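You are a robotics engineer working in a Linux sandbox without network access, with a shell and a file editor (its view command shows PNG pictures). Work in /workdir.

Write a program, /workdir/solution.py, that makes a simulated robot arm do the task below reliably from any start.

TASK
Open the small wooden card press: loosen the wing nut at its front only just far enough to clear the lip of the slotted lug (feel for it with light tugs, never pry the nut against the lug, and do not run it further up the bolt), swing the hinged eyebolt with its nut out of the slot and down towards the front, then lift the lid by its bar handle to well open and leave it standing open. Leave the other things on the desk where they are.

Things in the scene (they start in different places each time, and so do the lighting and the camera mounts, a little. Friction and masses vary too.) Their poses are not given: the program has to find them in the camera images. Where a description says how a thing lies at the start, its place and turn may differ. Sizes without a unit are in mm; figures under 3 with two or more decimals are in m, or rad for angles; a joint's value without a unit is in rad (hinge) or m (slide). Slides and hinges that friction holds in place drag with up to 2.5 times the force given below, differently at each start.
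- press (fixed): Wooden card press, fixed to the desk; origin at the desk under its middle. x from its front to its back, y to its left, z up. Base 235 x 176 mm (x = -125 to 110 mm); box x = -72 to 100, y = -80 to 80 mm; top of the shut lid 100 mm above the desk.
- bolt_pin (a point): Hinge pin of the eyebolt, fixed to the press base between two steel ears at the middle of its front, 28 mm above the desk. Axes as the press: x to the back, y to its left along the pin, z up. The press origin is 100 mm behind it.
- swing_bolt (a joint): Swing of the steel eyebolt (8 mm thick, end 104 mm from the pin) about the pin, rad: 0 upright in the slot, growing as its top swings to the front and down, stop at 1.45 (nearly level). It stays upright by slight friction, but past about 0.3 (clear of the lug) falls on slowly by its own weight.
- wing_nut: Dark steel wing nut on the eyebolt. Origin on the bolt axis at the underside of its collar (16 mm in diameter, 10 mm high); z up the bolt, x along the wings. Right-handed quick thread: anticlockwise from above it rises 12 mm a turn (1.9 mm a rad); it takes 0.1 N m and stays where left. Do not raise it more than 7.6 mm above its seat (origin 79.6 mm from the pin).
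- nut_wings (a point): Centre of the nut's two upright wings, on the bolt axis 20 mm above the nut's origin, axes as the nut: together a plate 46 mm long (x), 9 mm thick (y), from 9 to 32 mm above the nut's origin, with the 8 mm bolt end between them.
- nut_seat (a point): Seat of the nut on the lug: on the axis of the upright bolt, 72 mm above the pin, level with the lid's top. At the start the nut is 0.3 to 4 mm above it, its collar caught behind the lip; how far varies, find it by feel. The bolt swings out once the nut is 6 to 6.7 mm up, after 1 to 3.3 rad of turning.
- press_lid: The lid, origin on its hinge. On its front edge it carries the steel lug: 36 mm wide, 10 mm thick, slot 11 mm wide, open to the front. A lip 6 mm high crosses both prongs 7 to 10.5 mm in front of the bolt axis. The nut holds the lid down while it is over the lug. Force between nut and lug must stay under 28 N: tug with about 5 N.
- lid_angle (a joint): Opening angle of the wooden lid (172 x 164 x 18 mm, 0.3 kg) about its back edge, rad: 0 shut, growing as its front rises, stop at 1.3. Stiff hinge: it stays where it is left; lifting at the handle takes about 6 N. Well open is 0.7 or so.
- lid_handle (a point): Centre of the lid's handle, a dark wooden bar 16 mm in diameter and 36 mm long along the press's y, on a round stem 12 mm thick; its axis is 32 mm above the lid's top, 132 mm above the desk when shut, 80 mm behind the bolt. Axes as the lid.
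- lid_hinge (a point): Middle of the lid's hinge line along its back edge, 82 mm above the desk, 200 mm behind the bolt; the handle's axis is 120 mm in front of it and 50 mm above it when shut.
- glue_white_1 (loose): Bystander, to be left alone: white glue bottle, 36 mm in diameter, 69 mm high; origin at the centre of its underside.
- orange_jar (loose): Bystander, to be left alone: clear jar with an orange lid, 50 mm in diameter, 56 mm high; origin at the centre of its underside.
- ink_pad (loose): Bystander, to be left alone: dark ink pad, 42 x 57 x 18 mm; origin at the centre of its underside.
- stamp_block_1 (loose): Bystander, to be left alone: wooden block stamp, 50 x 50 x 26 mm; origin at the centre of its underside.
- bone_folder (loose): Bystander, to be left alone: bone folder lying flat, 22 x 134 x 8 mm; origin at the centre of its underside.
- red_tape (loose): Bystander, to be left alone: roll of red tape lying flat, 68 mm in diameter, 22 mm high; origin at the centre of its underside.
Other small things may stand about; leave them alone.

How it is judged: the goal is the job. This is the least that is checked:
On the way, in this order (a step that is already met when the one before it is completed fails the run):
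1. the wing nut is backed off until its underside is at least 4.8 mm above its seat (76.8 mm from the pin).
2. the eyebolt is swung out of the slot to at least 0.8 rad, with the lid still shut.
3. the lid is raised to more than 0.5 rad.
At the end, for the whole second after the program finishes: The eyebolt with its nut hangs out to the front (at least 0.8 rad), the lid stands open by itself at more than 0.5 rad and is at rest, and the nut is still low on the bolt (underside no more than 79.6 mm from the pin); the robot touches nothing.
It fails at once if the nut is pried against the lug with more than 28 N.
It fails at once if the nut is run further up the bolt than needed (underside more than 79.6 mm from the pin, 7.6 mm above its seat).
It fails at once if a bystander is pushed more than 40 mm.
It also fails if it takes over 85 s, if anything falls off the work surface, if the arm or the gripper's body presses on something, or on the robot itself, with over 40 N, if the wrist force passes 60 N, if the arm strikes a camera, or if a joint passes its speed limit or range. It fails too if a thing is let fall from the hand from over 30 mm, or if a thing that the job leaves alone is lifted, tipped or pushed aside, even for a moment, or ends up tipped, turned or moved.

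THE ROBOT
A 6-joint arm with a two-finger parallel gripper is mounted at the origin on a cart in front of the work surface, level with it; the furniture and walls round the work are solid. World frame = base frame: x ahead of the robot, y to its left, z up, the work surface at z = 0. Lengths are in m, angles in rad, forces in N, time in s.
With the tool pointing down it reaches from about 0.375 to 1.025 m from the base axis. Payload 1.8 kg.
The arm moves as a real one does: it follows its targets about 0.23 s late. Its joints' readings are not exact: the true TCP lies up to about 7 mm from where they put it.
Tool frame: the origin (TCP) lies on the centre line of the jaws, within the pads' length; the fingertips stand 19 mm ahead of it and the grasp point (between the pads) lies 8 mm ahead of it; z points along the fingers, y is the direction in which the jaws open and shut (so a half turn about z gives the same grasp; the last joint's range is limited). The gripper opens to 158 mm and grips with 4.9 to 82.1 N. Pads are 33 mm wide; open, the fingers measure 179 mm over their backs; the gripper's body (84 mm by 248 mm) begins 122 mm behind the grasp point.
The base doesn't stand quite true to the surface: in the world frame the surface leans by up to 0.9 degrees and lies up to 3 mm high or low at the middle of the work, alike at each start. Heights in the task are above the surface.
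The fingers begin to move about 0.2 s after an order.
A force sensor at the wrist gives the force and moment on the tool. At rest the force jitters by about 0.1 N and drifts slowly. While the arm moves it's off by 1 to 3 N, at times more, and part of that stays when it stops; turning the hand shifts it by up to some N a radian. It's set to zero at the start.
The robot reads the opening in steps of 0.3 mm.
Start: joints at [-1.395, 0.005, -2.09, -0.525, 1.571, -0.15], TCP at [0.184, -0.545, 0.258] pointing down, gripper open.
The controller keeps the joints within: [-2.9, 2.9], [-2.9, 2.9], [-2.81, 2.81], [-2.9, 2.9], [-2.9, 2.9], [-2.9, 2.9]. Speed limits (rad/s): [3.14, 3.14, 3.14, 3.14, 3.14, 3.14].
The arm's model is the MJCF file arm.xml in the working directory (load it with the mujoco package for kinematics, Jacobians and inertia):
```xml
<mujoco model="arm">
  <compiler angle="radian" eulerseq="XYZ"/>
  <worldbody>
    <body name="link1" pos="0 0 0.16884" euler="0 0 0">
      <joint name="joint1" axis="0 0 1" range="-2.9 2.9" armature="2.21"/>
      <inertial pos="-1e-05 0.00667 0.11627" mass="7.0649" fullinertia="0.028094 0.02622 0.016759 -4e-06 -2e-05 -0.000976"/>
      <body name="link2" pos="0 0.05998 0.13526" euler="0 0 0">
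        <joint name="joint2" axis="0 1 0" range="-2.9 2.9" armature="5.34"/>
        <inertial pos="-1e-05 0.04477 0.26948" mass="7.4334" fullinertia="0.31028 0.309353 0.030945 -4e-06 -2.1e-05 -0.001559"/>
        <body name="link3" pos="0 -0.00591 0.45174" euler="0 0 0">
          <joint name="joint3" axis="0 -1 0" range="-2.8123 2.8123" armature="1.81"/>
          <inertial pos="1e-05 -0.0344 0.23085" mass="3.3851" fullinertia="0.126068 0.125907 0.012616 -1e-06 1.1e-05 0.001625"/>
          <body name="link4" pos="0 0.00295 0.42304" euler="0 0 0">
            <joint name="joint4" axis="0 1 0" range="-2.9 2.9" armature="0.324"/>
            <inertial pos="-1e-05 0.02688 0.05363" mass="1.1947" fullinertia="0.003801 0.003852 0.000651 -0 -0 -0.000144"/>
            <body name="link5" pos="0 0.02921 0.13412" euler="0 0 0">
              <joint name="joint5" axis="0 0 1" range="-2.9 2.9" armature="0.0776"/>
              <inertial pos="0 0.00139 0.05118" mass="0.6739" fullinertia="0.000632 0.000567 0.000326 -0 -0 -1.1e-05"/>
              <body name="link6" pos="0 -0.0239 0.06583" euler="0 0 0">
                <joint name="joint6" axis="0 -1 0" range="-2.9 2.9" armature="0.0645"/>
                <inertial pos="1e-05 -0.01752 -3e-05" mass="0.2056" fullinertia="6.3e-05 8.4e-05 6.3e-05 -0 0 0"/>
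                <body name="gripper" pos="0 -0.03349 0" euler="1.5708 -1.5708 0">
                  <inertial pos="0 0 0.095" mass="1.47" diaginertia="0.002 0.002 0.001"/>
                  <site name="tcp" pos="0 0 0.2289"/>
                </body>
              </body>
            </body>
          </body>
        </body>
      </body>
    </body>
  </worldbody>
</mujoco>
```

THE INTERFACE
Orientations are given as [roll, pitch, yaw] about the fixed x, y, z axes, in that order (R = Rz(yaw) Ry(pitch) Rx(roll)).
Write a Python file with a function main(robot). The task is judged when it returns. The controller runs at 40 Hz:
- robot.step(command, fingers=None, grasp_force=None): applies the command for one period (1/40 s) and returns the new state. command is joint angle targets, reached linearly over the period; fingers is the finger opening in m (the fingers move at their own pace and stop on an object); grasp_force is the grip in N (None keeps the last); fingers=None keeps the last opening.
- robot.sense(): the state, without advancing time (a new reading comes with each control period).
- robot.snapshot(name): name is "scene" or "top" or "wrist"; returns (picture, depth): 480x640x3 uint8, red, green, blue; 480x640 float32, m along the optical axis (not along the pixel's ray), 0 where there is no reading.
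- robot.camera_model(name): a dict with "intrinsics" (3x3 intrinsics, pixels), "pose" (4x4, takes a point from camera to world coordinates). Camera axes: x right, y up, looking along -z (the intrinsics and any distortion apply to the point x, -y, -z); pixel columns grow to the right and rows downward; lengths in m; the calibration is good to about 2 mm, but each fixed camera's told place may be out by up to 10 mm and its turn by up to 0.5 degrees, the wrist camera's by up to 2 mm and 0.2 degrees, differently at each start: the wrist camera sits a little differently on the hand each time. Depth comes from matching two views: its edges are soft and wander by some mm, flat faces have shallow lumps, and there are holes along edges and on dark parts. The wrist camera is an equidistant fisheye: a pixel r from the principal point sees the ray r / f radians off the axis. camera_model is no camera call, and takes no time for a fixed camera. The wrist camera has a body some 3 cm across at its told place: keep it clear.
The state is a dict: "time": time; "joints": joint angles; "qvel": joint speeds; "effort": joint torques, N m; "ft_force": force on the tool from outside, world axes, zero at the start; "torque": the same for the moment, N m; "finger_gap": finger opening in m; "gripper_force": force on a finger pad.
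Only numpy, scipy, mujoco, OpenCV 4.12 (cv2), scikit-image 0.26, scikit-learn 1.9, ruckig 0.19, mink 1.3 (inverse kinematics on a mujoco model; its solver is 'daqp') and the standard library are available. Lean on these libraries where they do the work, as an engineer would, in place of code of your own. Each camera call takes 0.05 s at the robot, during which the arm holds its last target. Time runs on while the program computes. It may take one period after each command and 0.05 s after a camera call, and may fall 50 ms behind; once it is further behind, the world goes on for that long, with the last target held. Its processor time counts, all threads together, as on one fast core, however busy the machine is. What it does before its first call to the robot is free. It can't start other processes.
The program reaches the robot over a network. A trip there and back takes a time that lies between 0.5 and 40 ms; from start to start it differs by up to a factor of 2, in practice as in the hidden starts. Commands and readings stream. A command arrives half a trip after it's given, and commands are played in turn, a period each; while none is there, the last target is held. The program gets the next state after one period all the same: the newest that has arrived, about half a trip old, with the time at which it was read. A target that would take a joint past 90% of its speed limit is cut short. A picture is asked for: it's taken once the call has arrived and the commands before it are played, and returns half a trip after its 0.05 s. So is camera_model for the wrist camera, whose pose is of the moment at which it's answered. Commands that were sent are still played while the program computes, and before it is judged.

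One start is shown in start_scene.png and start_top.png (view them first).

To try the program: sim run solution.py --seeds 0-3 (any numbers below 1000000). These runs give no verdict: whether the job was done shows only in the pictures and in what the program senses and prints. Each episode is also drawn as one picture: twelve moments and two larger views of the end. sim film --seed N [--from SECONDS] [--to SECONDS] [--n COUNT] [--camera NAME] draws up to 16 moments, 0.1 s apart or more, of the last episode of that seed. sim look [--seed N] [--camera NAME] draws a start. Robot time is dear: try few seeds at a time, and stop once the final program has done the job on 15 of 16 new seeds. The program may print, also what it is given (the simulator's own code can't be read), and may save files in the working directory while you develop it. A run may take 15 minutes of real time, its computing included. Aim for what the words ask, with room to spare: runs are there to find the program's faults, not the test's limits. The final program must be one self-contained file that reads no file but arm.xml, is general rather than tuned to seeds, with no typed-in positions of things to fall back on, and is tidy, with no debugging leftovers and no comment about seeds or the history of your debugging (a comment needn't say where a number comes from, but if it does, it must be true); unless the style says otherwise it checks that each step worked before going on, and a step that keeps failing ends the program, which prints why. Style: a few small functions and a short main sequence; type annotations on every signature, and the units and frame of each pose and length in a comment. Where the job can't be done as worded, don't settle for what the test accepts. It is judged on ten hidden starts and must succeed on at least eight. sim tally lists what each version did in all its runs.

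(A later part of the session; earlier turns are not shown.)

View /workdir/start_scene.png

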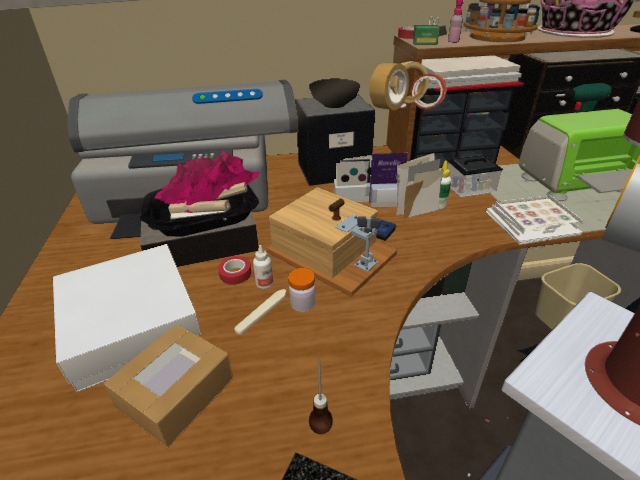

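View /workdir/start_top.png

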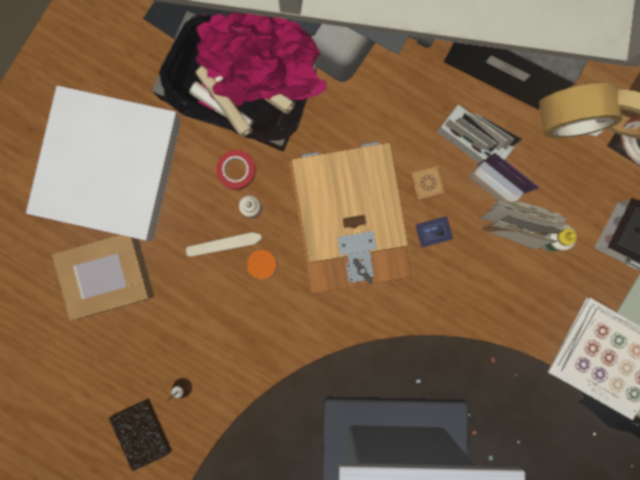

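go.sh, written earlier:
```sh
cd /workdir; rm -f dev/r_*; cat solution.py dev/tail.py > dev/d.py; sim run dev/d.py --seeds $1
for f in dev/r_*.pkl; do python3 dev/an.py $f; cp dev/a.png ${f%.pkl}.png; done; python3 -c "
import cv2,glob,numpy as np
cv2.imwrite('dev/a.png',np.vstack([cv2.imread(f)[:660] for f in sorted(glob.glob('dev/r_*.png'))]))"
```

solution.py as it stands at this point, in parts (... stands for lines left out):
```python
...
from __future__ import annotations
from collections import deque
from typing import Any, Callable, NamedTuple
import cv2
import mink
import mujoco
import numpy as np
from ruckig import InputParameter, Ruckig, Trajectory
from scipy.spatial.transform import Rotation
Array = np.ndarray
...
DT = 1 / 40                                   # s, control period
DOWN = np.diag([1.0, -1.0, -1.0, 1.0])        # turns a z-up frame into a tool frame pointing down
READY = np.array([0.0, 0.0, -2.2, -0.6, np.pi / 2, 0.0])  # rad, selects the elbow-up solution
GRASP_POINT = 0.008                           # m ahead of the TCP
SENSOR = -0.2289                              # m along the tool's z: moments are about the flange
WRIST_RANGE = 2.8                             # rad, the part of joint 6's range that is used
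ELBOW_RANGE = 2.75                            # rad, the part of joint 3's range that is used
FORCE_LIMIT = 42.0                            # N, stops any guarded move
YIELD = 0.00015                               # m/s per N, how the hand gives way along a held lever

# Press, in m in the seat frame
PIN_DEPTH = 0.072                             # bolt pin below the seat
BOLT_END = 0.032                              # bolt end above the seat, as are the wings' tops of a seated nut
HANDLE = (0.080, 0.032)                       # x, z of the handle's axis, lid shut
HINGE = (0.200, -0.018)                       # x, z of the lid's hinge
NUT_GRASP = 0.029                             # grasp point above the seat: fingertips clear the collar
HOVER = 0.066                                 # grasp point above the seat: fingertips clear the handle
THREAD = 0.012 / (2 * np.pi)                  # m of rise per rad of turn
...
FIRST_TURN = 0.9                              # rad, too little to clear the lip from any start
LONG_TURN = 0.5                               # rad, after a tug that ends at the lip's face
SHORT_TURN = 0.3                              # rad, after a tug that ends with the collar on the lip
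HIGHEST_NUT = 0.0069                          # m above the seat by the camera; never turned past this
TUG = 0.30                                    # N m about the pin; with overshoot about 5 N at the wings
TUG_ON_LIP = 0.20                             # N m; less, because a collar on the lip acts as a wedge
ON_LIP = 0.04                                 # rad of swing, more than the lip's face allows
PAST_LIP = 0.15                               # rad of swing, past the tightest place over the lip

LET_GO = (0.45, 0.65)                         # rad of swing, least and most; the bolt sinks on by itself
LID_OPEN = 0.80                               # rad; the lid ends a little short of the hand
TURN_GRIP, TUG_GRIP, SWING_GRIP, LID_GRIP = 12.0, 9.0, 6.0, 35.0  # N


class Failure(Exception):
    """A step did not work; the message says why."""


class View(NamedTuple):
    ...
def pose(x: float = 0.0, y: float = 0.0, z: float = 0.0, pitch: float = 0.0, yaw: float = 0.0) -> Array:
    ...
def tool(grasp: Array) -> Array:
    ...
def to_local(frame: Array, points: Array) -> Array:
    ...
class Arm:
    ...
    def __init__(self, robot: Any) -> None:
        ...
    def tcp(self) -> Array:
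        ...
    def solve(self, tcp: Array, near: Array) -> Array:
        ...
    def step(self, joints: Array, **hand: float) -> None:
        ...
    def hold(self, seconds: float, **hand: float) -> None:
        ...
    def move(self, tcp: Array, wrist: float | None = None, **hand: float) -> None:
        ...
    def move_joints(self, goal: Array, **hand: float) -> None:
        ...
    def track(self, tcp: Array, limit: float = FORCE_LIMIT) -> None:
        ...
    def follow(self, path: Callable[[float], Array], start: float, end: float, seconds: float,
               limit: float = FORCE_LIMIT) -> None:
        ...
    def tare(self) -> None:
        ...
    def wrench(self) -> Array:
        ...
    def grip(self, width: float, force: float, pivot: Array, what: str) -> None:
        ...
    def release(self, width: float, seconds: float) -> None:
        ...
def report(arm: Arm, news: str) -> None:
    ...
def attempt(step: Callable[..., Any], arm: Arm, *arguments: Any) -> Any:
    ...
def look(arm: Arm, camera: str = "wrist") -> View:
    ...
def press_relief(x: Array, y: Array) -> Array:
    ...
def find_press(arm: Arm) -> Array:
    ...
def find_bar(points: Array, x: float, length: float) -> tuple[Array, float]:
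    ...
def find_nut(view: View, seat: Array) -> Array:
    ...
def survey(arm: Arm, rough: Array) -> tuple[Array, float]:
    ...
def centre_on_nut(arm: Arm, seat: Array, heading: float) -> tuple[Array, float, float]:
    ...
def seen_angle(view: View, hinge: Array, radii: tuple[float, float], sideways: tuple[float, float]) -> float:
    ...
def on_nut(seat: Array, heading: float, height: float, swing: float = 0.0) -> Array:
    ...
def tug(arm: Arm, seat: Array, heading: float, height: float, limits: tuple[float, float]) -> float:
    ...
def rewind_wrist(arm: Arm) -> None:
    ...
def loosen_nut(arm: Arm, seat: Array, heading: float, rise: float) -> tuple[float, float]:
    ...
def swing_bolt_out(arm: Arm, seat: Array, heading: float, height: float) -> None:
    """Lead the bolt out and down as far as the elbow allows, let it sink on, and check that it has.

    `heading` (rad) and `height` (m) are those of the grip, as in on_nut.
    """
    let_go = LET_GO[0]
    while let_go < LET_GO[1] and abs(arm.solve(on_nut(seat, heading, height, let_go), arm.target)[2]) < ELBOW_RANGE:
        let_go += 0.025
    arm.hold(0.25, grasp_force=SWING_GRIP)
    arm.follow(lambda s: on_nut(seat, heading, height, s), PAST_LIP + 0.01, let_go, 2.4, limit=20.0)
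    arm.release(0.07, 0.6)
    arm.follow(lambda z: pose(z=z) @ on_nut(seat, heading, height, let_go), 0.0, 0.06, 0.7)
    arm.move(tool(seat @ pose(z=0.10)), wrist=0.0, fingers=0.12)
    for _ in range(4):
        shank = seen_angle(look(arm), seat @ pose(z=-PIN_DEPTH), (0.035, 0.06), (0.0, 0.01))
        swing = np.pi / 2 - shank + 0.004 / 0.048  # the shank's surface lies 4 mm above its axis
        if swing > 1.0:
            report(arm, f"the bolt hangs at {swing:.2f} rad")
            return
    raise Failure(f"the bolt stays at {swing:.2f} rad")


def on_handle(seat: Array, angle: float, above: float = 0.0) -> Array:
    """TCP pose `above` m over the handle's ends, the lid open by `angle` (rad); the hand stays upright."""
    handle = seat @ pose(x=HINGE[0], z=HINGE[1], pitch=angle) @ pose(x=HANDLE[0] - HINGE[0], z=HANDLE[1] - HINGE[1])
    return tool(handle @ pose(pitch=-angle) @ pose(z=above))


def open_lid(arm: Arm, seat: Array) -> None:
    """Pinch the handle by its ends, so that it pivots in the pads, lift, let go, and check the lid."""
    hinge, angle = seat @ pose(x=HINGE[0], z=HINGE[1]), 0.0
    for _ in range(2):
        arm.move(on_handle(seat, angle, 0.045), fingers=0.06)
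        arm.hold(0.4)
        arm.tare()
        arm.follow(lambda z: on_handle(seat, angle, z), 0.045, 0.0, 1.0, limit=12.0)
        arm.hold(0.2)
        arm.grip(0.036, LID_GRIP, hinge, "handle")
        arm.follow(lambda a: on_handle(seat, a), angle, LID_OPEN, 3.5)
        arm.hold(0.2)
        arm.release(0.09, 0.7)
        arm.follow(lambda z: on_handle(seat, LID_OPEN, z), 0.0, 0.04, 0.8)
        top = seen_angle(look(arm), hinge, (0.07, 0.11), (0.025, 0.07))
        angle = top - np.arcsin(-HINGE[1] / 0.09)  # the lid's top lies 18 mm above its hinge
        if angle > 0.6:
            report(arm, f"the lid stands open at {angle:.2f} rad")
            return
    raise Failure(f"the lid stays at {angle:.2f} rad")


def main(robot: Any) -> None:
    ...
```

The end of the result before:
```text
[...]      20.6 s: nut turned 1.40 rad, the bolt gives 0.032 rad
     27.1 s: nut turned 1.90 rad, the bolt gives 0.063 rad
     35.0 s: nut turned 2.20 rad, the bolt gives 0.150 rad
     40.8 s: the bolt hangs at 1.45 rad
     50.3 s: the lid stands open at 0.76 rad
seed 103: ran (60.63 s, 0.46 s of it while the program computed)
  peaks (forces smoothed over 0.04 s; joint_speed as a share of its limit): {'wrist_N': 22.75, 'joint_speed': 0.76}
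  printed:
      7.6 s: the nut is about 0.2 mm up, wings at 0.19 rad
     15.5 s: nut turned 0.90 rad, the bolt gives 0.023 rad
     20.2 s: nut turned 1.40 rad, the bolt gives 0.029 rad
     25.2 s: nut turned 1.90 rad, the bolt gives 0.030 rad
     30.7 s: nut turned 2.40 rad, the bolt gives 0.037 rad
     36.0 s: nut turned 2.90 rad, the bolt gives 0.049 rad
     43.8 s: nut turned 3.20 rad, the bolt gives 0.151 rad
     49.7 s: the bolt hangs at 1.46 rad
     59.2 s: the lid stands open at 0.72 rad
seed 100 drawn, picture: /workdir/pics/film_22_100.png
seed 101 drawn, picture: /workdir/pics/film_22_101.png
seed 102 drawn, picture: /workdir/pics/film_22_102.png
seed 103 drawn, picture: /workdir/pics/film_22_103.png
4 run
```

```bash
cd /workdir; sim film --seed 100 --from 48.5 --to 54 --n 12 --camera wrist
```

```text
picture: /workdir/pics/part_0_100.png
```

View /workdir/pics/part_0_100.png

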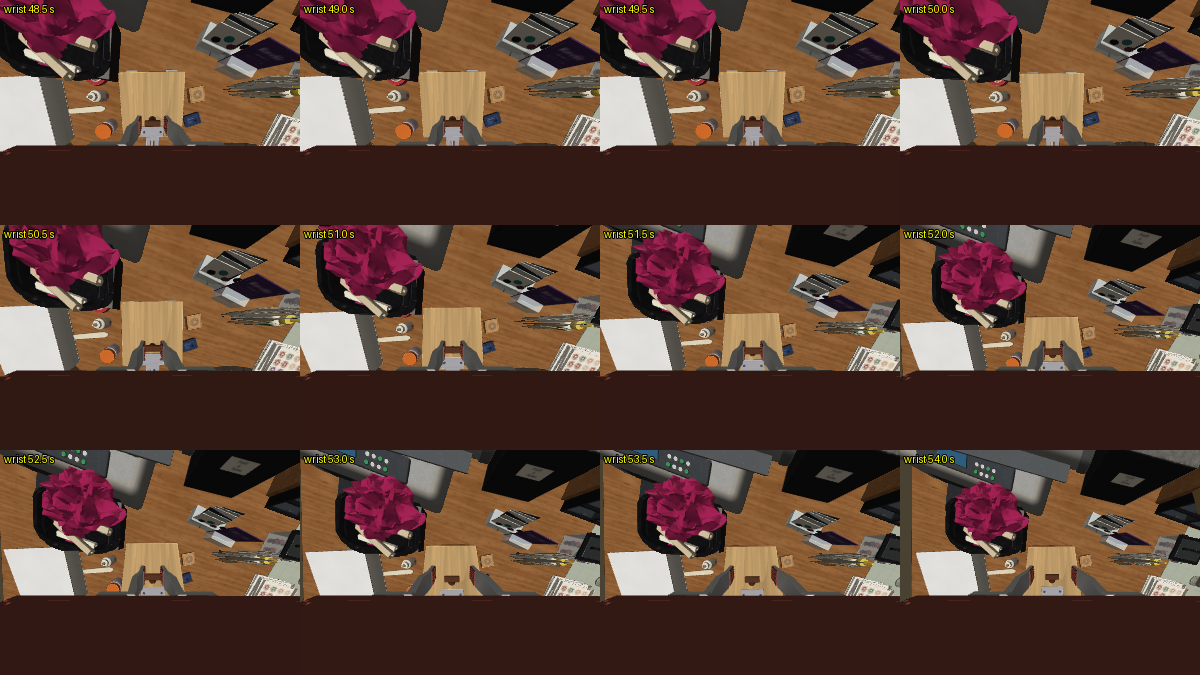

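```bash
cd /workdir; cat > dev/ed.py <<'E'
s=open('solution.py').read()
def rep(a,b):
    global s
    assert s.count(a)==1,a
    s=s.replace(a,b)
rep('''LID_OPEN = 0.80                               # rad; the lid ends a little short of the hand
''','''LID_OPEN = 0.78                               # rad; the lid ends a little short of the hand
LID_LEAN = 0.5                                # rad the hand leans to the front on the shut lid's handle
''')
rep('6.0, 35.0','6.0, 65.0')
rep('''    """TCP pose `above` m over the handle's ends, the lid open by `angle` (rad); the hand stays upright."""''','''    """TCP pose on the handle's ends, or `above` m back from them, the lid open by `angle` (rad).

    The hand turns with the lid most of the way, but ends upright to stay clear of the shelf behind.
    """''')
rep('pose(pitch=-angle) @','pose(pitch=-angle - LID_LEAN * (1 - angle / LID_OPEN)) @')
rep('''so that it pivots in the pads, lift''','''so that it can pivot in the pads, lift''')
rep('''let_go < LET_GO[1] and''','''let_go < LET_GO[1] - 0.01 and''')
open('solution.py','w').write(s)
E
python3 dev/ed.py; awk 'length>120' solution.py; bash dev/go.sh 100; python3 dev/an.py dev/r_*.pkl 38 56
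```

View /workdir/dev/a.png

```text
    while let_go < LET_GO[1] - 0.01 and abs(arm.solve(on_nut(seat, heading, height, let_go), arm.target)[2]) < ELBOW_RANGE:
seed 100: ran (57.15 s, 0.44 s of it while the program computed)
  peaks (forces smoothed over 0.04 s; joint_speed as a share of its limit): {'wrist_N': 32.89, 'joint_speed': 0.76}
  printed:
      7.8 s: the nut is about 1.6 mm up, wings at 0.93 rad
    seat [0.4901 0.1979 0.1052] heading 0.9253083280665688 q6 2.684899790444355
     15.8 s: nut turned 0.90 rad, the bolt gives 0.026 rad
     21.0 s: nut turned 1.40 rad, the bolt gives 0.033 rad
     26.6 s: nut turned 1.90 rad, the bolt gives 0.050 rad
     32.1 s: nut turned 2.20 rad, the bolt gives 0.052 rad
     39.7 s: nut turned 2.50 rad, the bolt gives 0.150 rad
     45.4 s: the bolt hangs at 1.46 rad
     55.6 s: the lid stands open at 0.65 rad
seed 100 drawn, picture: /workdir/pics/film_23_100.png
1 run
min q3 -2.506735935821336
min q3 -2.506735935821336
```

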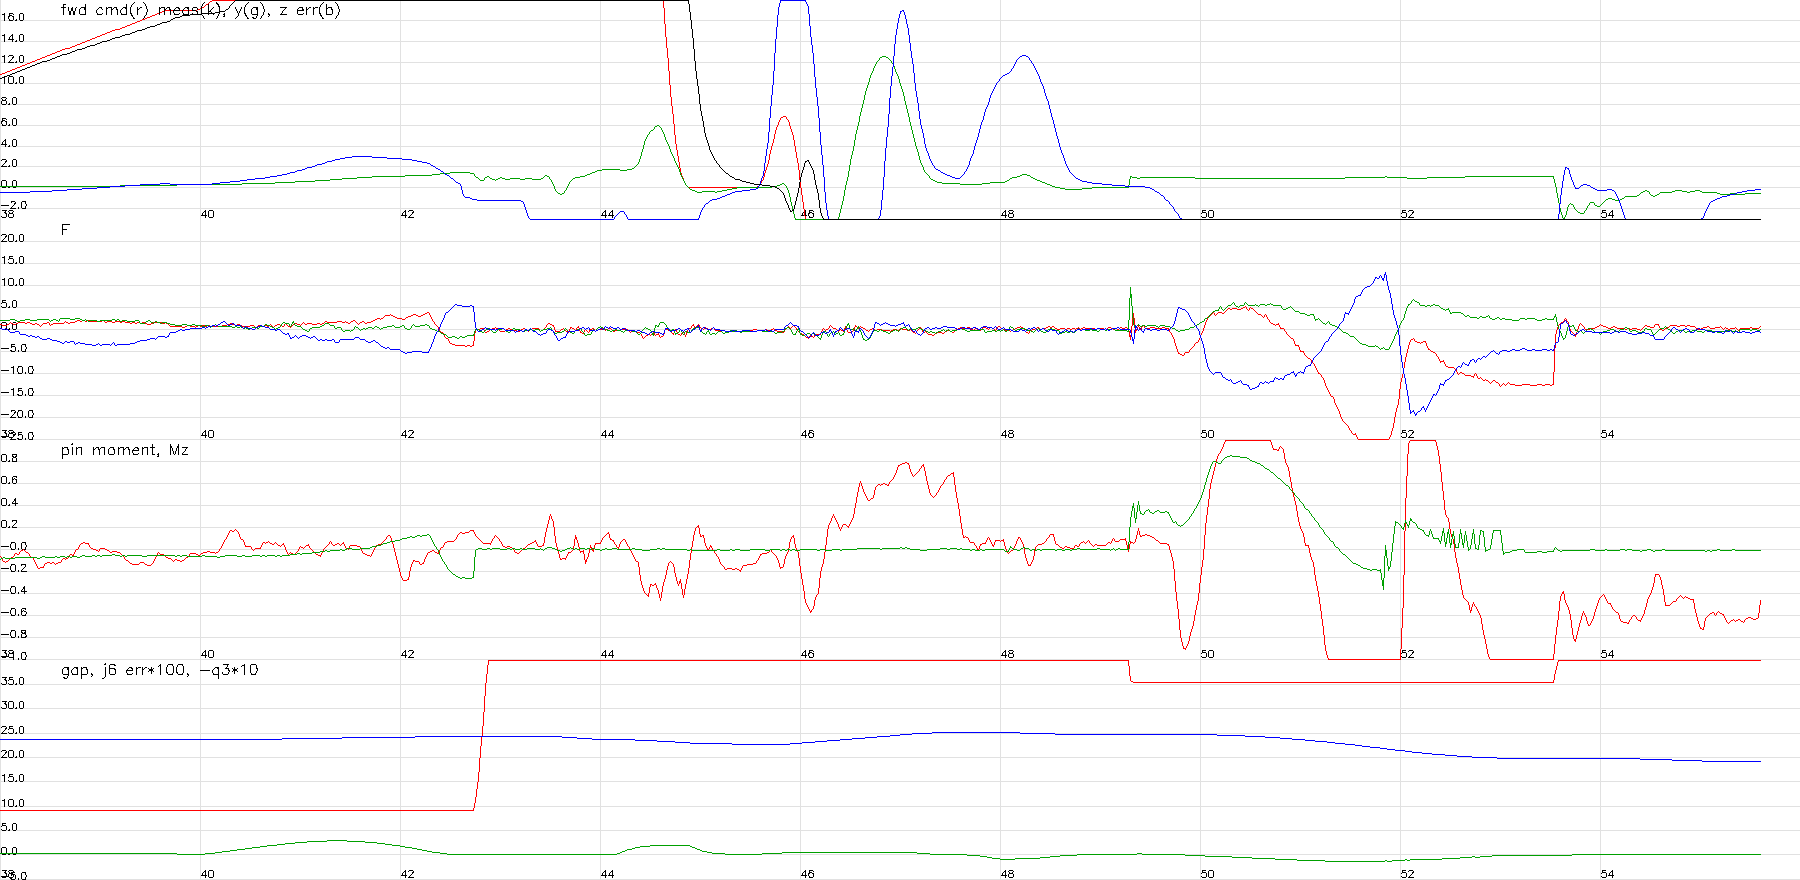

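```bash
cd /workdir; cat > dev/t2.py <<'E'
import sys,pickle,glob;sys.path.insert(0,'.')
from solution import *
np.set_printoptions(precision=1,suppress=True,linewidth=220,floatmode='fixed')
for f in sorted(glob.glob('dev/r_*.pkl')):
  INFO,LOG,V=pickle.load(open(f,'rb'));seat=INFO['seat'];H=seat@pose(x=HINGE[0],z=HINGE[1])
  class R0:
    def sense(s): return LOG[0][2]
  arm=Arm(R0())
  def pol(q):
    arm.state={'joints':q};T=arm.tcp();p=to_local(H,T[:3,3]+.008*T[:3,2]);return 'r %.1f a %.3f pitch %.3f'%(np.hypot(p[0],p[2])*1000,np.arctan2(p[2],-p[0])-np.arctan2(50,120),-np.arcsin(T[:3,2]@H[:3,0]))
  for t,q,s,b in LOG[-270::10]: print('%.2f'%s['time'],pol(q),'|',pol(s['joints']),(s['ft_force']-b[:3])@H[:3,:3],(s['torque']-b[3:])@H[:3,:3],'%.1f'%(s['finger_gap']*1000),(q-s['joints'])*1000)
  v=View(*V[-1]);P=to_local(H,v.points)
  r=np.hypot(P[:,0],P[:,2]);k=(r>.04)&(r<.11)&(abs(P[:,1])>.025)&(abs(P[:,1])<.07)&(P[:,0]<0)&(abs(np.arctan2(P[:,2],-P[:,0])-.95)<.3)
  print('lid slope',np.arctan(-np.polyfit(P[k,0],P[k,2],1)[0]))
E
python3 dev/t2.py
```

```text
48.88 r 130.0 a -0.000 pitch -0.500 | r 130.3 a 0.003 pitch -0.500 [ 0.2 -0.2 -0.0] [ 0.0 -0.0 -0.0] 60.1 [-0.1  1.7  0.4 -1.2  0.2 -0.3]
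49.13 r 130.0 a -0.000 pitch -0.500 | r 130.1 a 0.002 pitch -0.500 [0.1 0.3 0.2] [ 0.0 -0.0  0.0] 60.1 [-0.1  0.5  0.0 -0.1  0.0 -0.0]
49.38 r 130.0 a -0.000 pitch -0.500 | r 130.2 a 0.000 pitch -0.499 [ 0.8  1.0 -0.3] [ 0.4 -0.1  0.4] 35.4 [-0.1  0.1 -0.2  0.4 -3.0  1.5]
49.63 r 130.0 a 0.008 pitch -0.495 | r 130.2 a 0.000 pitch -0.499 [ 0.4  0.8 -0.0] [ 0.2 -0.0  0.3] 35.4 [-2.2 -7.5  2.0 14.4  0.5  0.8]
49.88 r 130.1 a 0.035 pitch -0.478 | r 130.2 a 0.000 pitch -0.493 [-5.3  0.0  3.6] [0.1 0.7 0.3] 35.4 [ -6.6 -27.3   8.4  49.9   7.5  -1.1]
50.13 r 130.2 a 0.080 pitch -0.449 | r 130.2 a 0.006 pitch -0.467 [  3.9   4.2 -10.2] [ 1.2 -0.1  0.8] 35.4 [ -9.7 -40.5  15.2  71.5  10.4  -3.4]
50.38 r 129.8 a 0.140 pitch -0.410 | r 130.2 a 0.053 pitch -0.438 [  4.5   5.0 -12.0] [ 1.3 -0.1  0.8] 35.4 [-13.2 -45.6  25.1  94.6  15.2  -5.5]
50.63 r 129.4 a 0.213 pitch -0.363 | r 130.2 a 0.100 pitch -0.396 [  2.8   5.8 -12.2] [1.3 0.2 0.7] 35.4 [-16.3 -45.6  37.0 111.0  17.9  -7.9]
50.88 r 129.1 a 0.294 pitch -0.311 | r 130.1 a 0.156 pitch -0.346 [ -1.3   5.1 -10.2] [1.2 1.0 0.5] 35.4 [-18.7 -39.2  49.4 119.2  18.7 -10.3]
51.13 r 128.9 a 0.381 pitch -0.256 | r 130.1 a 0.216 pitch -0.290 [-7.8  3.3 -6.7] [0.7 2.4 0.3] 35.4 [-20.2 -28.4  60.7 119.3  18.1 -12.3]
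51.38 r 129.0 a 0.468 pitch -0.200 | r 130.0 a 0.282 pitch -0.231 [-18.3   0.4   0.5] [-0.1  4.5 -0.0] 35.4 [-20.8 -15.8  69.1 112.5  16.2 -13.6]
51.63 r 129.6 a 0.551 pitch -0.147 | r 129.9 a 0.352 pitch -0.173 [-26.1  -3.4   9.1] [-0.9  6.7 -0.2] 35.4 [-20.3  -4.3  73.0 100.3  13.3 -13.9]
51.88 r 130.5 a 0.626 pitch -0.099 | r 129.7 a 0.429 pitch -0.118 [-26.7  -4.6   9.2] [-1.0  7.0 -0.2] 35.4 [-18.5   3.9  71.3  84.9  10.0 -13.4]
52.13 r 130.8 a 0.690 pitch -0.058 | r 129.4 a 0.521 pitch -0.075 [ -2.1   6.9 -18.6] [1.7 0.8 0.2] 35.4 [-14.4   9.8  64.1  70.2   5.5 -10.7]
52.38 r 130.3 a 0.738 pitch -0.027 | r 129.3 a 0.583 pitch -0.035 [ -6.4   5.5 -14.0] [1.4 1.7 0.1] 35.4 [-11.7  13.0  54.3  48.8   1.3  -9.1]
52.63 r 130.0 a 0.768 pitch -0.008 | r 129.1 a 0.637 pitch -0.006 [-10.1   3.3  -7.6] [ 0.9  2.7 -0.0] 35.4 [-8.8 11.6 40.3 28.1 -2.1 -6.8]
52.88 r 129.9 a 0.780 pitch -0.000 | r 128.9 a 0.671 pitch 0.012 [-11.8   3.2  -5.6] [ 0.7  3.0 -0.0] 35.4 [-5.6  7.5 24.3  6.5 -5.8 -3.8]
53.13 r 129.8 a 0.780 pitch 0.000 | r 128.9 a 0.685 pitch 0.019 [-12.5   2.1  -4.6] [ 0.7  3.1 -0.0] 35.4 [-3.7  4.4 14.2 -6.8 -8.2 -1.9]
53.38 r 129.8 a 0.780 pitch 0.000 | r 128.9 a 0.685 pitch 0.020 [-12.6   2.0  -4.9] [ 0.6  3.1 -0.1] 35.4 [-3.4  4.0 12.8 -9.0 -8.7 -1.6]
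53.63 r 130.0 a 0.780 pitch -0.000 | r 131.4 a 0.774 pitch -0.001 [ 1.8 -2.4  1.7] [-0.3 -1.0  0.0] 53.9 [ 1.4  5.8  4.2 -2.4  5.6 -1.4]
53.88 r 130.0 a 0.780 pitch -0.000 | r 130.4 a 0.777 pitch 0.000 [ 0.0  0.2 -0.4] [ 0.1 -0.8 -0.0] 89.7 [ 1.1  2.2  1.4 -2.2  2.6 -0.4]
54.13 r 130.1 a 0.780 pitch -0.000 | r 129.8 a 0.780 pitch 0.000 [ 0.7 -0.1 -0.6] [ 0.0 -0.8 -0.0] 90.0 [ 1.3  0.2  0.5 -0.5  0.9 -0.1]
54.38 r 139.8 a 0.809 pitch -0.000 | r 130.2 a 0.788 pitch -0.001 [ 0.0 -0.6 -0.9] [-0.0 -0.8 -0.0] 90.0 [  1.2 -14.6  10.5  25.7   0.4  -0.1]
54.63 r 157.6 a 0.852 pitch -0.000 | r 139.3 a 0.813 pitch 0.002 [-0.2  0.3 -2.2] [ 0.0 -0.8  0.0] 90.0 [  1.0 -26.2  20.2  44.9  -0.3  -0.1]
54.88 r 167.5 a 0.872 pitch -0.000 | r 157.8 a 0.859 pitch -0.002 [ 1.0 -0.4  0.0] [-0.0 -0.8 -0.0] 90.0 [  1.1 -13.0  12.3  26.9  -0.0  -0.1]
55.13 r 167.6 a 0.872 pitch -0.000 | r 166.3 a 0.872 pitch -0.001 [ 0.3 -0.5 -0.6] [ 0.0 -0.8 -0.0] 90.0 [ 1.0 -1.6  1.9  4.2 -0.2 -0.0]
55.38 r 167.6 a 0.872 pitch -0.000 | r 167.1 a 0.872 pitch 0.000 [-0.1 -0.6 -0.6] [ 0.0 -0.8 -0.0] 90.0 [ 1.0 -0.4  0.5  0.4 -0.1  0.0]
lid slope 0.6644435831864931
```

```bash
cd /workdir; cat > dev/ed.py <<'E'
s=open('solution.py').read()
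def rep(a,b):
    global s
    assert s.count(a)==1,a
    s=s.replace(a,b)
rep('''LID_OPEN = 0.78                               # rad; the lid ends a little short of the hand''','''LID_OPEN = 0.75                               # rad''')
rep('6.0, 65.0','6.0, 55.0')
rep('FORCE_LIMIT = 42.0','FORCE_LIMIT = 48.0')
rep('LID_LEAN * (1 - angle / LID_OPEN))','LID_LEAN * max(0.0, 1 - angle / LID_OPEN))')
rep('''angle, LID_OPEN, 3.5)
        arm.hold(0.2)
''','''angle, LID_OPEN, 5.0)
        lag = np.linalg.norm(arm.aim[:3, 3] - arm.tcp()[:3, 3])  # m; the arm gives under the hinge's drag
        end = LID_OPEN + min(lag / np.linalg.norm(np.subtract(HANDLE, HINGE)), 0.15)
        arm.follow(lambda a: on_handle(seat, a), LID_OPEN, end, 1.0)
        arm.hold(0.2)
''')
rep('on_handle(seat, LID_OPEN, z), 0.0, 0.04','on_handle(seat, end, z), 0.0, 0.035')
rep('''    let_go = LET_GO[0]
    while let_go < LET_GO[1] - 0.01 and abs(arm.solve(on_nut(seat, heading, height, let_go), arm.target)[2]) < ELBOW_RANGE:
        let_go += 0.025
''','''    for let_go in np.linspace(*LET_GO, 9):
        if abs(arm.solve(on_nut(seat, heading, height, let_go), arm.target)[2]) > ELBOW_RANGE:
            break
''')
open('solution.py','w').write(s)
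E
python3 dev/ed.py; awk 'length>120' solution.py; sim run solution.py --seeds 100;  sim run solution.py --seeds 200-203
```

```text
seed 100: ran (59.99 s, 0.38 s of it while the program computed)
  peaks (forces smoothed over 0.04 s; joint_speed as a share of its limit): {'wrist_N': 25.48, 'joint_speed': 0.76}
  printed:
      7.8 s: the nut is about 1.6 mm up, wings at 0.92 rad
     15.8 s: nut turned 0.90 rad, the bolt gives 0.027 rad
     20.8 s: nut turned 1.40 rad, the bolt gives 0.032 rad
     25.6 s: nut turned 1.90 rad, the bolt gives 0.033 rad
     32.2 s: nut turned 2.40 rad, the bolt gives 0.086 rad
     39.7 s: nut turned 2.70 rad, the bolt gives 0.150 rad
     45.6 s: the bolt hangs at 1.45 rad
     58.5 s: the lid stands open at 0.71 rad
seed 100 drawn, picture: /workdir/pics/film_24_100.png
1 run
seed 200: ran (55.94 s, 0.28 s of it while the program computed)
  peaks (forces smoothed over 0.04 s; joint_speed as a share of its limit): {'wrist_N': 21.95, 'joint_speed': 0.76}
  printed:
      8.0 s: the nut is about 2.8 mm up, wings at 1.42 rad
     16.0 s: nut turned 0.90 rad, the bolt gives 0.030 rad
     21.8 s: nut turned 1.40 rad, the bolt gives 0.050 rad
     27.9 s: nut turned 1.70 rad, the bolt gives 0.068 rad
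     35.8 s: nut turned 2.00 rad, the bolt gives 0.150 rad
     41.6 s: the bolt hangs at 1.46 rad
     54.5 s: the lid stands open at 0.74 rad
seed 201: ran (67.13 s, 0.42 s of it while the program computed)
  peaks (forces smoothed over 0.04 s; joint_speed as a share of its limit): {'wrist_N': 25.45, 'joint_speed': 0.76}
  printed:
      8.0 s: the nut is about 2.0 mm up, wings at 1.19 rad
     15.5 s: nut turned 0.90 rad, the bolt gives 0.028 rad
     20.0 s: nut turned 1.40 rad, the bolt gives 0.030 rad
     26.5 s: nut turned 1.90 rad, the bolt gives 0.075 rad
     33.4 s: nut turned 2.20 rad, the bolt gives 0.106 rad
     39.2 s: nut turned 2.50 rad, the bolt gives 0.065 rad
     46.6 s: nut turned 2.55 rad, the bolt gives 0.150 rad
     52.6 s: the bolt hangs at 1.46 rad
     65.7 s: the lid stands open at 0.72 rad
seed 202: ran (59.65 s, 0.31 s of it while the program computed)
  peaks (forces smoothed over 0.04 s; joint_speed as a share of its limit): {'wrist_N': 24.01, 'joint_speed': 0.76}
  printed:
      7.8 s: the nut is about 1.5 mm up, wings at 0.90 rad
     15.5 s: nut turned 0.90 rad, the bolt gives 0.028 rad
     20.3 s: nut turned 1.40 rad, the bolt gives 0.033 rad
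     26.3 s: nut turned 1.90 rad, the bolt gives 0.056 rad
     31.9 s: nut turned 2.20 rad, the bolt gives 0.056 rad
     39.4 s: nut turned 2.50 rad, the bolt gives 0.150 rad
     45.2 s: the bolt hangs at 1.46 rad
     58.3 s: the lid stands open at 0.73 rad
seed 203: ran (67.33 s, 0.38 s of it while the program computed)
  peaks (forces smoothed over 0.04 s; joint_speed as a share of its limit): {'wrist_N': 24.4, 'joint_speed': 0.76}
  printed:
      8.6 s: the nut is about 0.2 mm up, wings at 0.18 rad
     16.5 s: nut turned 0.90 rad, the bolt gives 0.030 rad
     21.1 s: nut turned 1.40 rad, the bolt gives 0.028 rad
     25.7 s: nut turned 1.90 rad, the bolt gives 0.032 rad
     33.4 s: nut turned 2.40 rad, the bolt gives 0.031 rad
     39.7 s: nut turned 2.90 rad, the bolt gives 0.074 rad
     47.1 s: nut turned 3.20 rad, the bolt gives 0.151 rad
     52.9 s: the bolt hangs at 1.46 rad
     65.9 s: the lid stands open at 0.73 rad
seed 200 drawn, picture: /workdir/pics/film_28_200.png
seed 201 drawn, picture: /workdir/pics/film_28_201.png
seed 202 drawn, picture: /workdir/pics/film_28_202.png
seed 203 drawn, picture: /workdir/pics/film_28_203.png
4 run
```

```bash
cd /workdir; sim run solution.py --seeds 204-209
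```

View /workdir/pics/film_28_203.png

```text
seed 204: ran (60.27 s, 0.36 s of it while the program computed)
  peaks (forces smoothed over 0.04 s; joint_speed as a share of its limit): {'wrist_N': 25.42, 'joint_speed': 0.76}
  printed:
      7.8 s: the nut is about 1.4 mm up, wings at 0.85 rad
     15.6 s: nut turned 0.90 rad, the bolt gives 0.030 rad
     21.0 s: nut turned 1.40 rad, the bolt gives 0.027 rad
     26.2 s: nut turned 1.90 rad, the bolt gives 0.035 rad
     32.3 s: nut turned 2.40 rad, the bolt gives 0.052 rad
     39.9 s: nut turned 2.70 rad, the bolt gives 0.151 rad
     46.0 s: the bolt hangs at 1.45 rad
     58.9 s: the lid stands open at 0.73 rad
seed 205: ran (60.24 s, 0.42 s of it while the program computed)
  peaks (forces smoothed over 0.04 s; joint_speed as a share of its limit): {'wrist_N': 24.54, 'joint_speed': 0.76}
  printed:
      7.8 s: the nut is about 1.6 mm up, wings at 0.89 rad
     15.5 s: nut turned 0.90 rad, the bolt gives 0.030 rad
     20.4 s: nut turned 1.40 rad, the bolt gives 0.030 rad
     26.3 s: nut turned 1.90 rad, the bolt gives 0.054 rad
     32.7 s: nut turned 2.20 rad, the bolt gives 0.072 rad
     40.0 s: nut turned 2.50 rad, the bolt gives 0.151 rad
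     45.8 s: the bolt hangs at 1.45 rad
     58.8 s: the lid stands open at 0.74 rad
seed 206: ran (56.7 s, 0.41 s of it while the program computed)
  peaks (forces smoothed over 0.04 s; joint_speed as a share of its limit): {'wrist_N': 24.46, 'joint_speed': 0.76}
  printed:
      8.0 s: the nut is about 2.7 mm up, wings at 1.49 rad
     15.5 s: nut turned 0.90 rad, the bolt gives 0.024 rad
     21.0 s: nut turned 1.40 rad, the bolt gives 0.041 rad
     27.3 s: nut turned 1.70 rad, the bolt gives 0.065 rad
     36.3 s: nut turned 2.00 rad, the bolt gives 0.150 rad
     42.2 s: the bolt hangs at 1.45 rad
     55.2 s: the lid stands open at 0.74 rad
seed 207: ran (67.13 s, 0.33 s of it while the program computed)
  peaks (forces smoothed over 0.04 s; joint_speed as a share of its limit): {'wrist_N': 24.95, 'joint_speed': 0.76}
  printed:
      7.6 s: the nut is about 0.8 mm up, wings at 0.53 rad
     15.1 s: nut turned 0.90 rad, the bolt gives 0.029 rad
     19.6 s: nut turned 1.40 rad, the bolt gives 0.033 rad
     24.6 s: nut turned 1.90 rad, the bolt gives 0.032 rad
     31.1 s: nut turned 2.40 rad, the bolt gives 0.060 rad
     37.5 s: nut turned 2.70 rad, the bolt gives 0.062 rad
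     46.8 s: nut turned 3.00 rad, the bolt gives 0.150 rad
     52.7 s: the bolt hangs at 1.46 rad
     65.7 s: the lid stands open at 0.74 rad
seed 208: ran (57.25 s, 0.39 s of it while the program computed)
  peaks (forces smoothed over 0.04 s; joint_speed as a share of its limit): {'wrist_N': 22.46, 'joint_speed': 0.76}
  printed:
      8.1 s: the nut is about 2.6 mm up, wings at 1.40 rad
     16.2 s: nut turned 0.90 rad, the bolt gives 0.027 rad
     21.9 s: nut turned 1.40 rad, the bolt gives 0.033 rad
     29.4 s: nut turned 1.90 rad, the bolt gives 0.106 rad
     36.9 s: nut turned 2.20 rad, the bolt gives 0.150 rad
     42.8 s: the bolt hangs at 1.46 rad
     55.8 s: the lid stands open at 0.74 rad
seed 209: ran (67.37 s, 0.46 s of it while the program computed)
  peaks (forces smoothed over 0.04 s; joint_speed as a share of its limit): {'wrist_N': 27.23, 'joint_speed': 0.76}
  printed:
      8.2 s: the nut is about 3.1 mm up, wings at 1.72 rad
     16.5 s: nut turned 0.90 rad, the bolt gives 0.035 rad
     22.7 s: nut turned 1.40 rad, the bolt gives 0.063 rad
     32.3 s: nut turned 1.70 rad, the bolt gives 0.118 rad
     39.3 s: nut turned 2.00 rad, the bolt gives 0.051 rad
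     47.0 s: nut turned 2.00 rad, the bolt gives 0.150 rad
     53.0 s: the bolt hangs at 1.45 rad
     65.9 s: the lid stands open at 0.74 rad
seed 204 drawn, picture: /workdir/pics/film_34_204.png
seed 205 drawn, picture: /workdir/pics/film_34_205.png
seed 206 drawn, picture: /workdir/pics/film_34_206.png
seed 207 drawn, picture: /workdir/pics/film_34_207.png
seed 208 drawn, picture: /workdir/pics/film_34_208.png
seed 209 drawn, picture: /workdir/pics/film_34_209.png
6 run
```

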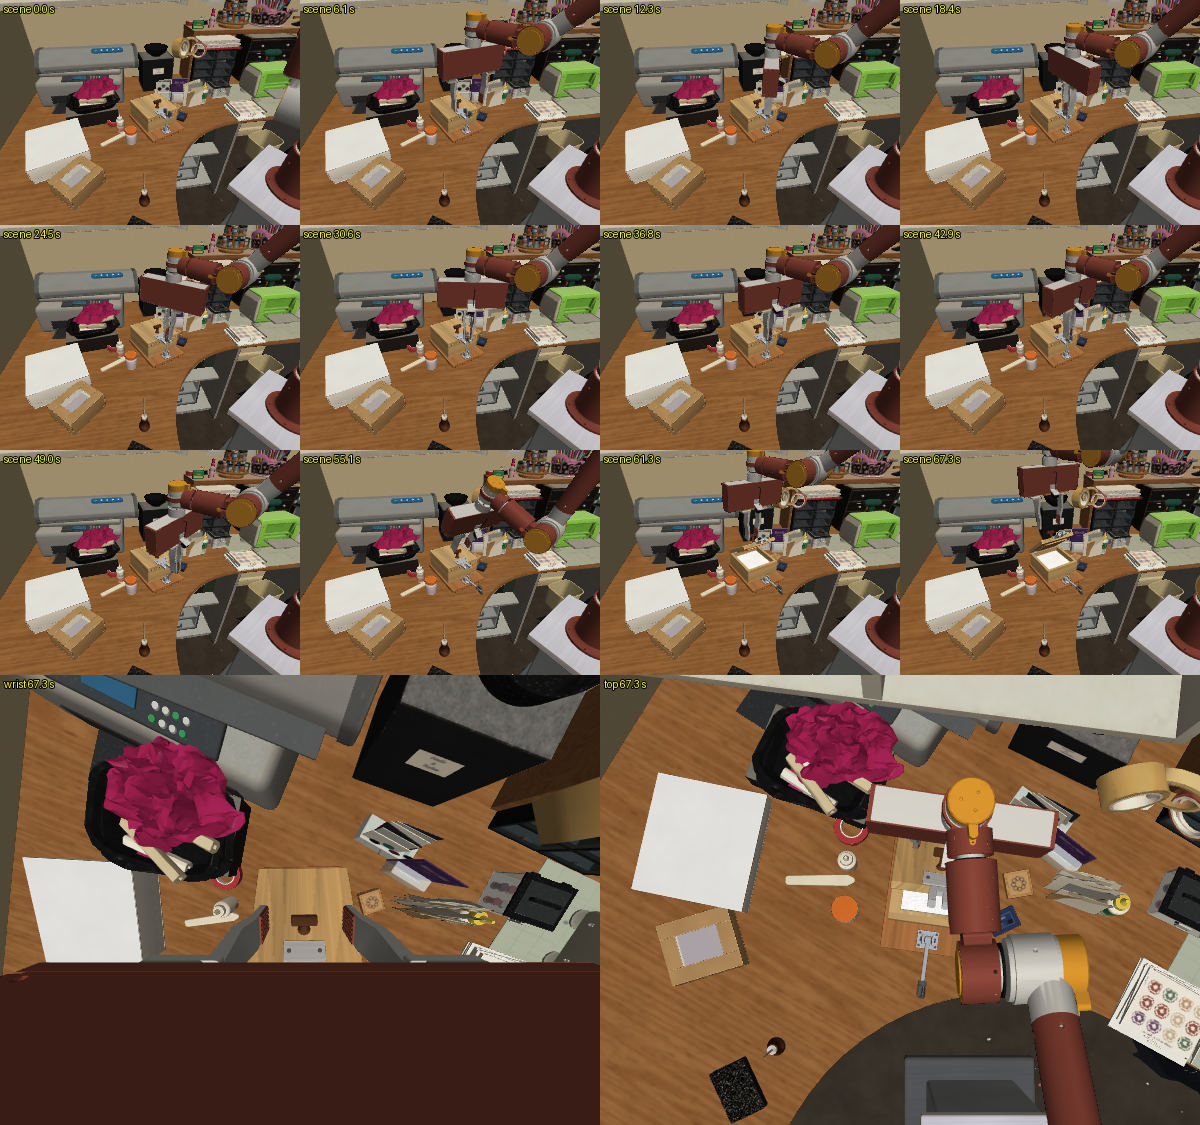

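```bash
cd /workdir; sim run solution.py --seeds 210-215; sim tally; python3 -c "
import cv2,glob,numpy as np
fs=[sorted(glob.glob('pics/film_*_%d.png'%s))[-1] for s in range(200,216)]
I=[cv2.imread(f)[675:,600:][40:400,130:530] for f in fs]
cv2.imwrite('dev/a.png',np.vstack([np.hstack(I[i:i+4]) for i in range(0,16,4)]))"
```

View /workdir/dev/a.png

```text
seed 210: ran (62.05 s, 0.35 s of it while the program computed)
  peaks (forces smoothed over 0.04 s; joint_speed as a share of its limit): {'wrist_N': 24.41, 'joint_speed': 0.76}
  printed:
      7.8 s: the nut is about 2.0 mm up, wings at 1.01 rad
     15.4 s: nut turned 0.90 rad, the bolt gives 0.029 rad
     19.9 s: nut turned 1.40 rad, the bolt gives 0.029 rad
     24.7 s: nut turned 1.90 rad, the bolt gives 0.040 rad
     31.0 s: nut turned 2.20 rad, the bolt gives 0.076 rad
     34.3 s: nut turned 2.50 rad, the bolt gives 0.002 rad
     41.6 s: nut turned 2.55 rad, the bolt gives 0.151 rad
     47.5 s: the bolt hangs at 1.47 rad
     60.6 s: the lid stands open at 0.71 rad
seed 211: ran (50.98 s, 0.42 s of it while the program computed)
  peaks (forces smoothed over 0.04 s; joint_speed as a share of its limit): {'wrist_N': 25.16, 'joint_speed': 0.76}
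  printed:
      8.2 s: the nut is about 3.6 mm up, wings at 1.98 rad
     16.5 s: nut turned 0.90 rad, the bolt gives 0.040 rad
     23.0 s: nut turned 1.20 rad, the bolt gives 0.079 rad
     30.6 s: nut turned 1.50 rad, the bolt gives 0.150 rad
     36.4 s: the bolt hangs at 1.46 rad
     49.5 s: the lid stands open at 0.74 rad
seed 212: ran (59.94 s, 0.4 s of it while the program computed)
  peaks (forces smoothed over 0.04 s; joint_speed as a share of its limit): {'wrist_N': 22.55, 'joint_speed': 0.76}
  printed:
      7.7 s: the nut is about 1.2 mm up, wings at 0.79 rad
     15.3 s: nut turned 0.90 rad, the bolt gives 0.025 rad
     20.2 s: nut turned 1.40 rad, the bolt gives 0.036 rad
     26.0 s: nut turned 1.90 rad, the bolt gives 0.035 rad
     31.9 s: nut turned 2.40 rad, the bolt gives 0.054 rad
     39.6 s: nut turned 2.70 rad, the bolt gives 0.151 rad
     45.5 s: the bolt hangs at 1.46 rad
     58.5 s: the lid stands open at 0.72 rad
seed 213: ran (53.69 s, 0.27 s of it while the program computed)
  peaks (forces smoothed over 0.04 s; joint_speed as a share of its limit): {'wrist_N': 24.75, 'joint_speed': 0.76}
  printed:
      7.8 s: the nut is about 2.3 mm up, wings at 1.17 rad
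     15.2 s: nut turned 0.90 rad, the bolt gives 0.024 rad
     20.0 s: nut turned 1.40 rad, the bolt gives 0.034 rad
     26.0 s: nut turned 1.90 rad, the bolt gives 0.059 rad
     33.4 s: nut turned 2.20 rad, the bolt gives 0.150 rad
     39.2 s: the bolt hangs at 1.47 rad
     52.3 s: the lid stands open at 0.72 rad
seed 214: ran (58.98 s, 0.32 s of it while the program computed)
  peaks (forces smoothed over 0.04 s; joint_speed as a share of its limit): {'wrist_N': 26.23, 'joint_speed': 0.76}
  printed:
      7.6 s: the nut is about 1.4 mm up, wings at 0.72 rad
     15.0 s: nut turned 0.90 rad, the bolt gives 0.029 rad
     19.3 s: nut turned 1.40 rad, the bolt gives 0.032 rad
     24.7 s: nut turned 1.90 rad, the bolt gives 0.037 rad
     30.5 s: nut turned 2.40 rad, the bolt gives 0.044 rad
     38.7 s: nut turned 2.70 rad, the bolt gives 0.151 rad
     44.5 s: the bolt hangs at 1.46 rad
     57.6 s: the lid stands open at 0.73 rad
seed 215: ran (68.6 s, 0.26 s of it while the program computed)
  peaks (forces smoothed over 0.04 s; joint_speed as a share of its limit): {'wrist_N': 26.12, 'joint_speed': 0.76}
  printed:
      8.3 s: the nut is about 0.2 mm up, wings at 0.30 rad
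     16.2 s: nut turned 0.90 rad, the bolt gives 0.031 rad
     21.1 s: nut turned 1.40 rad, the bolt gives 0.030 rad
     26.1 s: nut turned 1.90 rad, the bolt gives 0.032 rad
     34.0 s: nut turned 2.40 rad, the bolt gives 0.035 rad
     40.2 s: nut turned 2.90 rad, the bolt gives 0.063 rad
     48.4 s: nut turned 3.20 rad, the bolt gives 0.151 rad
     54.2 s: the bolt hangs at 1.46 rad
     67.2 s: the lid stands open at 0.73 rad
seed 210 drawn, picture: /workdir/pics/film_40_210.png
seed 211 drawn, picture: /workdir/pics/film_40_211.png
seed 212 drawn, picture: /workdir/pics/film_40_212.png
seed 213 drawn, picture: /workdir/pics/film_40_213.png
seed 214 drawn, picture: /workdir/pics/film_40_214.png
seed 215 drawn, picture: /workdir/pics/film_40_215.png
6 run
version 1, dev/grab.py: 4 runs, on seeds 0-3; peak wrist force 2 N, highest fall 0 mm, largest shift of a thing to be left alone 0 mm
version 2, dev/p1.py: 3 runs, on seeds 0-2; peak wrist force 3 N, highest fall 0 mm, largest shift of a thing to be left alone 0 mm
version 3, dev/p2.py: 2 runs, on seeds 1-2; peak wrist force 22 N, highest fall 0 mm, largest shift of a thing to be left alone 0 mm
version 4, dev/d.py: 1 runs, on seeds 1; peak wrist force 26 N, highest fall 0 mm, largest shift of a thing to be left alone 0 mm
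version 5, dev/d.py: 2 runs, on seeds 1-2; peak wrist force 23 N, highest fall 0 mm, largest shift of a thing to be left alone 0 mm
version 6, dev/d.py: 3 runs, on seeds 3-5; peak wrist force 22 N, highest fall 0 mm, largest shift of a thing to be left alone 0 mm
version 7, dev/d.py: 3 runs, on seeds 6-8; peak wrist force 20 N, highest fall 0 mm, largest shift of a thing to be left alone 0 mm
version 8, solution.py: 4 runs, on seeds 100-103; peak wrist force 24 N, highest fall 0 mm, largest shift of a thing to be left alone 0 mm
version 9, dev/d.py: 1 runs, on seeds 100; peak wrist force 33 N, highest fall 0 mm, largest shift of a thing to be left alone 0 mm
version 10, solution.py as it stands: 17 runs, on seeds 100,200-215; peak wrist force 27 N, highest fall 0 mm, largest shift of a thing to be left alone 0 mm
```

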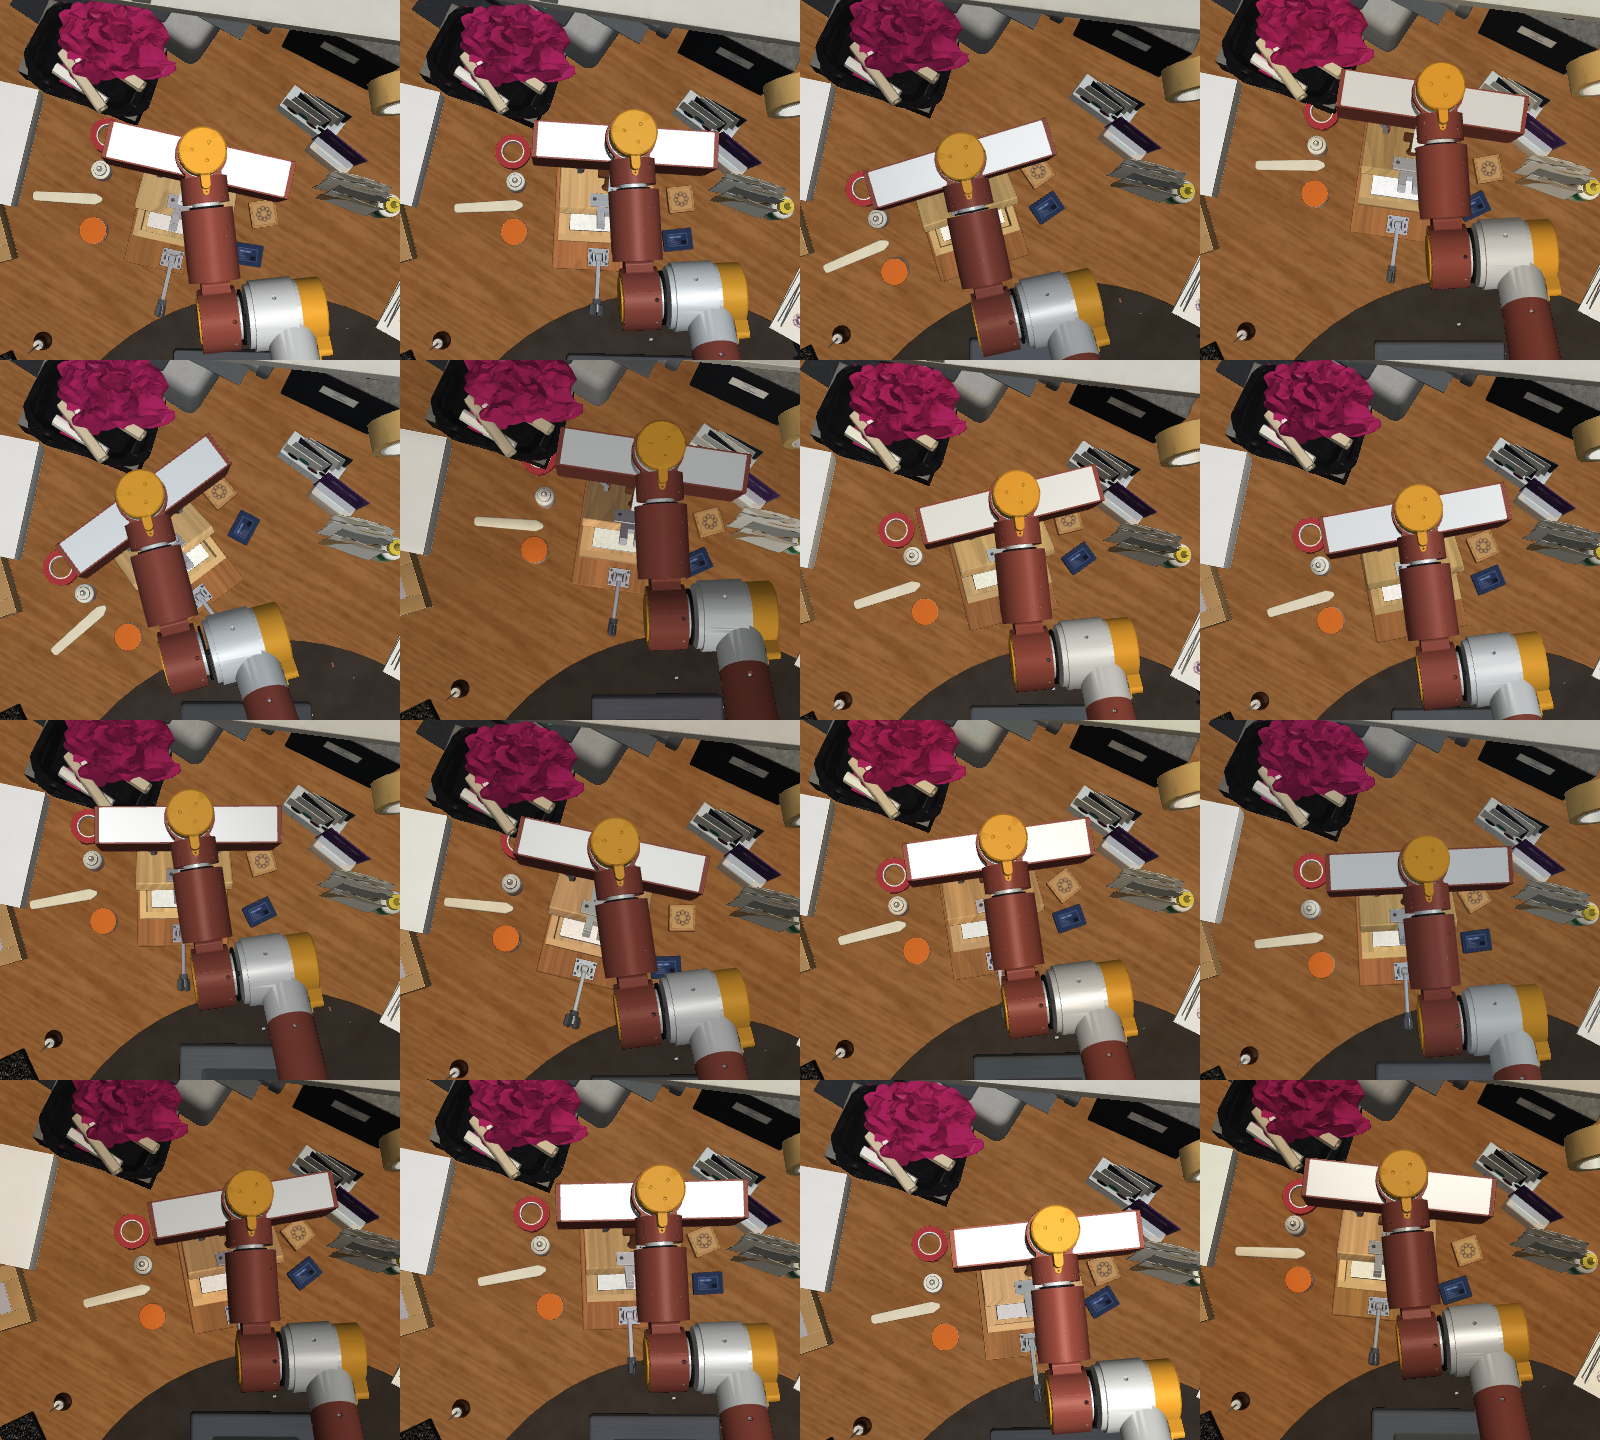

